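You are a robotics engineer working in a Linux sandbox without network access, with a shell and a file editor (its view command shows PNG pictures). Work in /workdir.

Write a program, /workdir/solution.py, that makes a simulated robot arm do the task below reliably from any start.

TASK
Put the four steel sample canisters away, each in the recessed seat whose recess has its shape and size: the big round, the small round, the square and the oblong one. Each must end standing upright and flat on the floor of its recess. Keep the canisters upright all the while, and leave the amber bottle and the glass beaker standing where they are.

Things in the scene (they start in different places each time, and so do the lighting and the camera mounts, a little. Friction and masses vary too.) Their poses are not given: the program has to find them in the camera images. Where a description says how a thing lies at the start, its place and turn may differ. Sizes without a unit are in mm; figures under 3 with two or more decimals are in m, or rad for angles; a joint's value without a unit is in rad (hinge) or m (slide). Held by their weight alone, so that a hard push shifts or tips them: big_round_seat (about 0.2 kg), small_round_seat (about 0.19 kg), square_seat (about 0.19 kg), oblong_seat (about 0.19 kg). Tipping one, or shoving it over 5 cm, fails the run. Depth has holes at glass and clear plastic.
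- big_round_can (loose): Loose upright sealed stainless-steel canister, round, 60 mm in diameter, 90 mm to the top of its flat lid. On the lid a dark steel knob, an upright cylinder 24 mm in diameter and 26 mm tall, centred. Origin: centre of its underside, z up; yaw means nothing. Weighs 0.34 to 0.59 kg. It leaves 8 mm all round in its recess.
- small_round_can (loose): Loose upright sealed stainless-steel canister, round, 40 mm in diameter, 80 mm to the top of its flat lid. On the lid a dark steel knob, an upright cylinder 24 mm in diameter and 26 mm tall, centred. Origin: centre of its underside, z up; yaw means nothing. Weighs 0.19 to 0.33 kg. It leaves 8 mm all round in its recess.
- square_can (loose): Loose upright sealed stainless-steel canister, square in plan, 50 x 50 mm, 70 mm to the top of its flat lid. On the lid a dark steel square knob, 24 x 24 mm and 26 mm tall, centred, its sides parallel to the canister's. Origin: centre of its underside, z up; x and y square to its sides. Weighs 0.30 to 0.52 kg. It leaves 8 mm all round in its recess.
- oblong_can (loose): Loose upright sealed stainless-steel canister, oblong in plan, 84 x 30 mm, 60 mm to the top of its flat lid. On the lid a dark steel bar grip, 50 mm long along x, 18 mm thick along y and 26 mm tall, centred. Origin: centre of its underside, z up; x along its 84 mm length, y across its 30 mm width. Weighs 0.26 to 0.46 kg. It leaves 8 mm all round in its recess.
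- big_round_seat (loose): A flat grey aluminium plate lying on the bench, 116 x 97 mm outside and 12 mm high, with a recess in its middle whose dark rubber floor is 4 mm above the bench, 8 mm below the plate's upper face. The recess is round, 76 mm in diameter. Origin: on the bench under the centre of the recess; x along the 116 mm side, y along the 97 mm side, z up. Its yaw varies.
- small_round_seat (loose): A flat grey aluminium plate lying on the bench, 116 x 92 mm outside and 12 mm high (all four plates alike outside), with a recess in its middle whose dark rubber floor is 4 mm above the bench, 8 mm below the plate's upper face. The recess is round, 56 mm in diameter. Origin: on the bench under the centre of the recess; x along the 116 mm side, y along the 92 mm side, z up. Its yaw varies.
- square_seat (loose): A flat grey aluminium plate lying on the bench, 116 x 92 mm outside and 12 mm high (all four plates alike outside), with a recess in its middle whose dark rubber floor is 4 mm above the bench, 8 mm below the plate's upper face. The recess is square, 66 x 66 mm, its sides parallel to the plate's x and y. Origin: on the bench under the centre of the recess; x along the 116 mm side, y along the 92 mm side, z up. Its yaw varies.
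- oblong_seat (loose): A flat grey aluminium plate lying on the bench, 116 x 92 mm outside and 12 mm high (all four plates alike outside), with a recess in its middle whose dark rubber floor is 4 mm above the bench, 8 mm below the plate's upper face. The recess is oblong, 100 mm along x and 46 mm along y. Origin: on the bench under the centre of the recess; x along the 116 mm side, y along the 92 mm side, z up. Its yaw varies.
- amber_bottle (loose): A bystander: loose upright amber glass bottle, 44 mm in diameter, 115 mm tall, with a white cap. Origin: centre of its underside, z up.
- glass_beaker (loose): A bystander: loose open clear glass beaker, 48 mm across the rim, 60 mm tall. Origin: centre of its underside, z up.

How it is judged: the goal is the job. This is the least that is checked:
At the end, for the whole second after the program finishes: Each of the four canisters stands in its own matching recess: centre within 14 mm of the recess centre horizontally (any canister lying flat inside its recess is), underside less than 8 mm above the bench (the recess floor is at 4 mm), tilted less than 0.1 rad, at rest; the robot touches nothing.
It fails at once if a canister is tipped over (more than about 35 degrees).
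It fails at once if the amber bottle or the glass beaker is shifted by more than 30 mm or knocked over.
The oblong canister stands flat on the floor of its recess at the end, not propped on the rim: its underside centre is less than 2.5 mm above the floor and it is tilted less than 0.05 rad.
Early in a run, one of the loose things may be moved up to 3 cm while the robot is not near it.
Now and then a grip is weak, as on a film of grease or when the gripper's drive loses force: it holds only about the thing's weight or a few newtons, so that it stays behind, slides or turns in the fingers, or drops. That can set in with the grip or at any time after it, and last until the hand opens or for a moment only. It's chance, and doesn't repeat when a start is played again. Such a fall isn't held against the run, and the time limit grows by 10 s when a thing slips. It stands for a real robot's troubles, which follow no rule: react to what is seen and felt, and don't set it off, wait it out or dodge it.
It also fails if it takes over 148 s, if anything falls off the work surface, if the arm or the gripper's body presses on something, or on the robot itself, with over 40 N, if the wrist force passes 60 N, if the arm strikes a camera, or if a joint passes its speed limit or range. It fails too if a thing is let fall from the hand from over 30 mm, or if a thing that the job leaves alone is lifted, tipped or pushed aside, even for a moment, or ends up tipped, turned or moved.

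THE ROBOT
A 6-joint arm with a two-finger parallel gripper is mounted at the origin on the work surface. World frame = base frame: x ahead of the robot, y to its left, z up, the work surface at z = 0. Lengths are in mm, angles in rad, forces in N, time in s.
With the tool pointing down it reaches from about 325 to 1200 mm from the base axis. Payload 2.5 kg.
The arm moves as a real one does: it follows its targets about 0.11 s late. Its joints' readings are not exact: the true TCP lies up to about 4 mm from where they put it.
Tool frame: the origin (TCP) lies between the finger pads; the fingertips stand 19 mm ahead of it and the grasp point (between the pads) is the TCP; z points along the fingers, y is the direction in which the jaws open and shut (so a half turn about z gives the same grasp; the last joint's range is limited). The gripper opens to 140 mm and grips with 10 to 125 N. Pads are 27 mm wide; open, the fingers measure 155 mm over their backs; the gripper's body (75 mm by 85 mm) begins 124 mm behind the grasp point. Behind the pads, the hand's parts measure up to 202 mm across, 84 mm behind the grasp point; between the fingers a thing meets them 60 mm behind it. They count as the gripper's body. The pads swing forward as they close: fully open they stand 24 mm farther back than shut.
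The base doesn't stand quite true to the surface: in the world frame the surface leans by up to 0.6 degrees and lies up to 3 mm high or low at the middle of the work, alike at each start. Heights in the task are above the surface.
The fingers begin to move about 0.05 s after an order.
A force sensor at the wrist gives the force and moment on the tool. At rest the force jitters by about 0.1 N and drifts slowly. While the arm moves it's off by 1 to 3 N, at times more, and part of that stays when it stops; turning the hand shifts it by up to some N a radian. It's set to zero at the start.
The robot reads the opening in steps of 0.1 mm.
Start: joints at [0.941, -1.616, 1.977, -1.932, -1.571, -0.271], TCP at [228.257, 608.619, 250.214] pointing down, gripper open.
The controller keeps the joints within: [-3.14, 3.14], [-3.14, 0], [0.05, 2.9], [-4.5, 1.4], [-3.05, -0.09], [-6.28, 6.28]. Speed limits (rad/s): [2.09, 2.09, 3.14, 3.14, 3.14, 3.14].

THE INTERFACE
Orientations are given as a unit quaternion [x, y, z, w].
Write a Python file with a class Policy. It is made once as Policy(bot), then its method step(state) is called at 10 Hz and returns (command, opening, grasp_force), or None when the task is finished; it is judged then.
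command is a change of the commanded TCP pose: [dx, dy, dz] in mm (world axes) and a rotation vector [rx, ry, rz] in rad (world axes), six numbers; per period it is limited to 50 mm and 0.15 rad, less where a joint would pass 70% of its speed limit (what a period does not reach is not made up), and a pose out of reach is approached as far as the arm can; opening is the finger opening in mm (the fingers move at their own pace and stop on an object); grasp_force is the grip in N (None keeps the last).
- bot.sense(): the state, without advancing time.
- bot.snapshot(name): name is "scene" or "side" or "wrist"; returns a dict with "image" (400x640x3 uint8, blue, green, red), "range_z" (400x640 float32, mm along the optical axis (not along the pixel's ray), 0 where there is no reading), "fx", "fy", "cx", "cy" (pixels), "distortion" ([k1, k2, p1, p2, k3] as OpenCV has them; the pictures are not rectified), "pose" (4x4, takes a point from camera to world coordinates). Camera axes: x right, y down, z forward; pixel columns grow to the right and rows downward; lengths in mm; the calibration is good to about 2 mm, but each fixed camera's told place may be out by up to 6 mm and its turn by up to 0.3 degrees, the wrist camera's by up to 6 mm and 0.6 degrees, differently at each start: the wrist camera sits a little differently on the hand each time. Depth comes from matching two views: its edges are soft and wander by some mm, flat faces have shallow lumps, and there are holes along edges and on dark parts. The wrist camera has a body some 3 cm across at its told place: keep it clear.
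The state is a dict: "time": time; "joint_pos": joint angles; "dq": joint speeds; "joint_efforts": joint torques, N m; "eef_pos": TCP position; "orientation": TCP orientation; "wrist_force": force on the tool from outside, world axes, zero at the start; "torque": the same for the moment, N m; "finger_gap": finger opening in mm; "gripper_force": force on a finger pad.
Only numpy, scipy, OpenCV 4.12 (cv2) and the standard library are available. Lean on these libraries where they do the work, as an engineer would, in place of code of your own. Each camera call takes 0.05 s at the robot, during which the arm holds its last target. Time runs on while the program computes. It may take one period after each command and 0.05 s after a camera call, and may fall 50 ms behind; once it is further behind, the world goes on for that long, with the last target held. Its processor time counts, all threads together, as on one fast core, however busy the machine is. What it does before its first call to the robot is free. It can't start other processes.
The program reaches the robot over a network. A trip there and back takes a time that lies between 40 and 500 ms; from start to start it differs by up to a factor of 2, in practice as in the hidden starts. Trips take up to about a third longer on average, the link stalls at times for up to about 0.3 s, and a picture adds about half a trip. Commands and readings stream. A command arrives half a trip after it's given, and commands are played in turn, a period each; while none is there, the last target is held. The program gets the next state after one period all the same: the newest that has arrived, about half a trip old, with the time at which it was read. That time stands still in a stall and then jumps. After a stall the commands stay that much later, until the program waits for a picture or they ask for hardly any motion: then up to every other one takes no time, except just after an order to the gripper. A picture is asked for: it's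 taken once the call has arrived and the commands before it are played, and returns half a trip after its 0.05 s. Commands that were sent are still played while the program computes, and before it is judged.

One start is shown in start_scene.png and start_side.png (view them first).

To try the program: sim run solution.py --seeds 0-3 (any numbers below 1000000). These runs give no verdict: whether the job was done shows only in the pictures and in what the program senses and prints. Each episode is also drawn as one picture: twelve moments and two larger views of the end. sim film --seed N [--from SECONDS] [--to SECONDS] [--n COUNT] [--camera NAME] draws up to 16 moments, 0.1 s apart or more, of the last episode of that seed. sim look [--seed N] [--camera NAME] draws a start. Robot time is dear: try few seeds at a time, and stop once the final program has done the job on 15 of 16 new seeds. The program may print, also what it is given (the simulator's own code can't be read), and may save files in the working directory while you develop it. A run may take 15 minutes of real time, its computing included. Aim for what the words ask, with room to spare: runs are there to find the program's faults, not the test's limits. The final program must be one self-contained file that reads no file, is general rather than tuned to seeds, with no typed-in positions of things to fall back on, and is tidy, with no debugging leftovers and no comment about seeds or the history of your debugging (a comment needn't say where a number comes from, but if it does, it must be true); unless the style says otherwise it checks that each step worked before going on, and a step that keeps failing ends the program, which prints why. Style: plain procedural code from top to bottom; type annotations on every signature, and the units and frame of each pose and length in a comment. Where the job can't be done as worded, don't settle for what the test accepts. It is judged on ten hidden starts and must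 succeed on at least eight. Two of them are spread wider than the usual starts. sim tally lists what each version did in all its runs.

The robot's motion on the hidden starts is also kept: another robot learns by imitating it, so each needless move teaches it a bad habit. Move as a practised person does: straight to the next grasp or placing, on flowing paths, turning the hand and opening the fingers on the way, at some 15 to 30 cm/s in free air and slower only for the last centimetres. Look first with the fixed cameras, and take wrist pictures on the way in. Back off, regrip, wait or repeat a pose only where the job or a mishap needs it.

View /workdir/start_scene.png

View /workdir/start_side.png

```bash
cd /workdir; ls -la; sim --help; sim run --help; sim look --help; sim film --help; nproc; python3 -V; python3 -c "import matplotlib"
```

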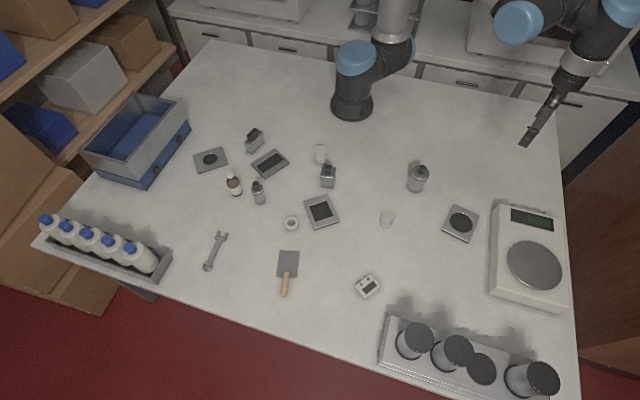

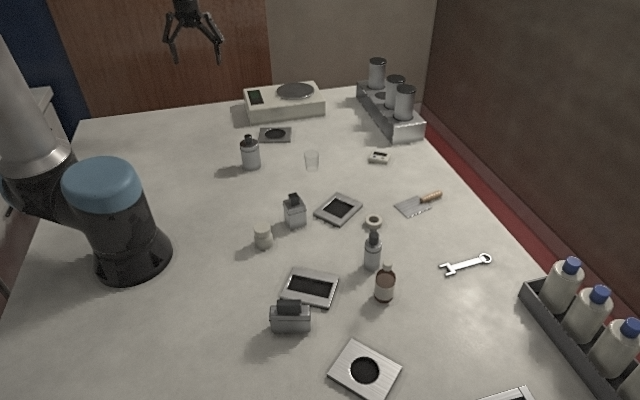

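```text
total 676
drwxr-xr-x  3 agent agent   4096 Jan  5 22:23 .
drwxr-xr-x 23 root  root    4096 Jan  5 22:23 ..
drwxr-xr-x  2 agent agent   4096 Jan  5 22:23 pics
-rw-r--r--  1 agent agent 345073 Jan  1  1970 start_scene.png
-rw-r--r--  1 agent agent 330090 Jan  1  1970 start_side.png
usage: sim [-h] {run,look,film,tally} ...

positional arguments:
  {run,look,film,tally}

options:
  -h, --help            show this help message and exit
usage: sim run [-h] [--seeds SEEDS] [--film] program

positional arguments:
  program

options:
  -h, --help     show this help message and exit
  --seeds SEEDS
  --film
usage: sim look [-h] [--seed SEED] [--camera CAMERA]

options:
  -h, --help       show this help message and exit
  --seed SEED
  --camera CAMERA
usage: sim film [-h] [--seed SEED] [--from START] [--to STOP] [--n N]
                [--camera CAMERA]

options:
  -h, --help       show this help message and exit
  --seed SEED
  --from START
  --to STOP
  --n N
  --camera CAMERA
4
Python 3.13.15
Traceback (most recent call last):
  File "<string>", line 1, in <module>
    import matplotlib
ModuleNotFoundError: No module named 'matplotlib'
```

```bash
cd /workdir; mkdir -p data; cat > probe.py <<'E'
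import numpy as np, pickle, time, os
class Policy:
    def __init__(s,bot):
        s.bot=bot
    def step(s,st):
        d={'state':st}
        for n in ('scene','side','wrist'):
            d[n]=s.bot.snapshot(n); print(n,s.bot.sense()['time'])
        print(st)
        k=int(d['scene']['image'].sum())
        print('key',k)
        pickle.dump(d,open(f'/workdir/data/start_{k}.pkl','wb'))
        return None
E
sim run probe.py --seeds 0-5; ls data pics
```

```text
seed 0: ran (1.89 s)
  peaks (forces smoothed over 0.04 s; joint_speed as a share of its limit): {'wrist_N': 0.02, 'joint_speed': 0.0}
  printed:
    scene 0.1417
    side 0.3667
    wrist 0.5417
    {'time': 0.0, 'joint_pos': array([ 0.94099032, -1.6163052 ,  1.97741846, -1.93189636, -1.57080072,
           -0.27102513]), 'dq': array([ 0.00090505, -0.00053608, -0.00173287, -0.00111477, -0.00141919,
           -0.00027016]), 'joint_efforts': array([-7.07409728e-02, -3.94722791e+01, -4.48506428e+01, -4.30334419e+00,
           -1.33216211e-03,  8.12657688e-03]), 'eef_pos': array([228.25652878, 608.60686883, 250.20435492]), 'orientation': array([ 8.21928524e-01,  5.69590644e-01, -5.52724568e-06,  4.24971642e-06]), 'wrist_force': array([0., 0., 0.]), 'torque': array([-6.42732260e-05, -9.04344824e-04,  5.47047589e-04]), 'gripper_force': 0.0, 'finger_gap': 140.046}
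    key 73466977
seed 1: ran (1.85 s)
  peaks (forces smoothed over 0.04 s; joint_speed as a share of its limit): {'wrist_N': 0.02, 'joint_speed': 0.0}
  printed:
    scene 0.1333
    side 0.325
    wrist 0.5083
    {'time': 0.0, 'joint_pos': array([ 0.94100204, -1.61629446,  1.97740212, -1.93190802, -1.57079741,
           -0.27099414]), 'dq': array([-0.00032823,  0.0003333 , -0.00146983, -0.00044675,  0.00201264,
            0.00128596]), 'joint_efforts': array([-6.63883411e-02, -3.94985995e+01, -4.48407086e+01, -4.30036338e+00,
            2.08478799e-02,  1.87893339e-02]), 'eef_pos': array([228.25649488, 608.62120063, 250.20971897]), 'orientation': array([ 8.21934014e-01,  5.69582722e-01,  2.08179312e-06, -1.51470834e-07]), 'wrist_force': array([0., 0., 0.]), 'torque': array([0.01048187, 0.00698751, 0.00394968]), 'gripper_force': 0.0, 'finger_gap': 140.046}
    key 78787629
seed 2: ran (2.0 s)
  peaks (forces smoothed over 0.04 s; joint_speed as a share of its limit): {'wrist_N': 0.02, 'joint_speed': 0.0}
  printed:
    scene 0.175
    side 0.4083
    wrist 0.6417
    {'time': 0.0, 'joint_pos': array([ 0.94101781, -1.61629406,  1.97740966, -1.93189745, -1.57081016,
           -0.27098474]), 'dq': array([-0.00055062, -0.00078018,  0.0011872 ,  0.00027093,  0.00114849,
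           -0.00158152]), 'joint_efforts': array([-7.06688669e-02, -3.95162923e+01, -4.48514272e+01, -4.30374433e+00,
            4.89116888e-04, -1.43604996e-02]), 'eef_pos': array([228.24589328, 608.61603477, 250.20326939]), 'orientation': array([ 8.21932199e-01,  5.69585340e-01, -4.56201068e-06,  8.91085345e-06]), 'wrist_force': array([0., 0., 0.]), 'torque': array([-0.00016091,  0.00152279,  0.00114832]), 'gripper_force': 0.0, 'finger_gap': 140.046}
    key 76969678
seed 3: ran (1.87 s)
  peaks (forces smoothed over 0.04 s; joint_speed as a share of its limit): {'wrist_N': 0.02, 'joint_speed': 0.0}
  printed:
    scene 0.1417
    side 0.325
    wrist 0.525
    {'time': 0.0, 'joint_pos': array([ 0.94100645, -1.61629617,  1.97739795, -1.93189878, -1.57078164,
           -0.27100031]), 'dq': array([-0.00084433,  0.00090999,  0.00024827,  0.00062594, -0.00028446,
           -0.00116271]), 'joint_efforts': array([-8.74682537e-02, -3.95460180e+01, -4.48559491e+01, -4.28122580e+00,
            9.96076067e-03, -2.78054162e-03]), 'eef_pos': array([228.24886692, 608.62456223, 250.21240558]), 'orientation': array([ 8.21931000e-01,  5.69587071e-01, -2.09949746e-06, -7.04522166e-06]), 'wrist_force': array([0., 0., 0.]), 'torque': array([-0.00825179,  0.00129246,  0.00629055]), 'gripper_force': 0.0, 'finger_gap': 140.046}
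    key 83167946
seed 4: ran (1.97 s)
  peaks (forces smoothed over 0.04 s; joint_speed as a share of its limit): {'wrist_N': 0.02, 'joint_speed': 0.0}
  printed:
    scene 0.175
    side 0.3917
    wrist 0.625
    {'time': 0.0, 'joint_pos': array([ 0.9410048 , -1.61629397,  1.97740635, -1.93188939, -1.57079497,
           -0.27100111]), 'dq': array([-0.00018168,  0.00044123, -0.00045417, -0.00116859, -0.00075528,
            0.00015407]), 'joint_efforts': array([-7.41693070e-02, -3.95318658e+01, -4.48560390e+01, -4.29578463e+00,
           -1.74613012e-02, -1.08858504e-02]), 'eef_pos': array([228.24906039, 608.61535281, 250.20440847]), 'orientation': array([ 8.21931241e-01,  5.69586722e-01, -9.34850198e-06,  2.53362055e-06]), 'wrist_force': array([0., 0., 0.]), 'torque': array([ 0.00146381, -0.0027378 ,  0.01281156]), 'gripper_force': 0.0, 'finger_gap': 140.046}
    key 72114756
seed 5: ran (1.81 s)
  peaks (forces smoothed over 0.04 s; joint_speed as a share of its limit): {'wrist_N': 0.02, 'joint_speed': 0.0}
  printed:
    scene 0.1333
    side 0.2917
    wrist 0.475
    {'time': 0.0, 'joint_pos': array([ 0.94100733, -1.61630639,  1.9774033 , -1.93191665, -1.57079274,
           -0.27101583]), 'dq': array([ 0.00049785,  0.0019011 , -0.00081637, -0.0019643 ,  0.00061751,
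           -0.0002982 ]), 'joint_efforts': array([-7.21839217e-02, -3.95686531e+01, -4.48761432e+01, -4.28653339e+00,
           -2.28484560e-02,  9.44251361e-03]), 'eef_pos': array([228.25285803, 608.62454265, 250.21745471]), 'orientation': array([ 8.21926328e-01,  5.69593812e-01,  1.04656155e-05, -5.54252612e-06]), 'wrist_force': array([0., 0., 0.]), 'torque': array([-0.01232973, -0.0043365 , -0.0010519 ]), 'gripper_force': 0.0, 'finger_gap': 140.046}
    key 73233393
6 run
data:
start_72114756.pkl
start_73233393.pkl
start_73466977.pkl
start_76969678.pkl
start_78787629.pkl
start_83167946.pkl

pics:
```

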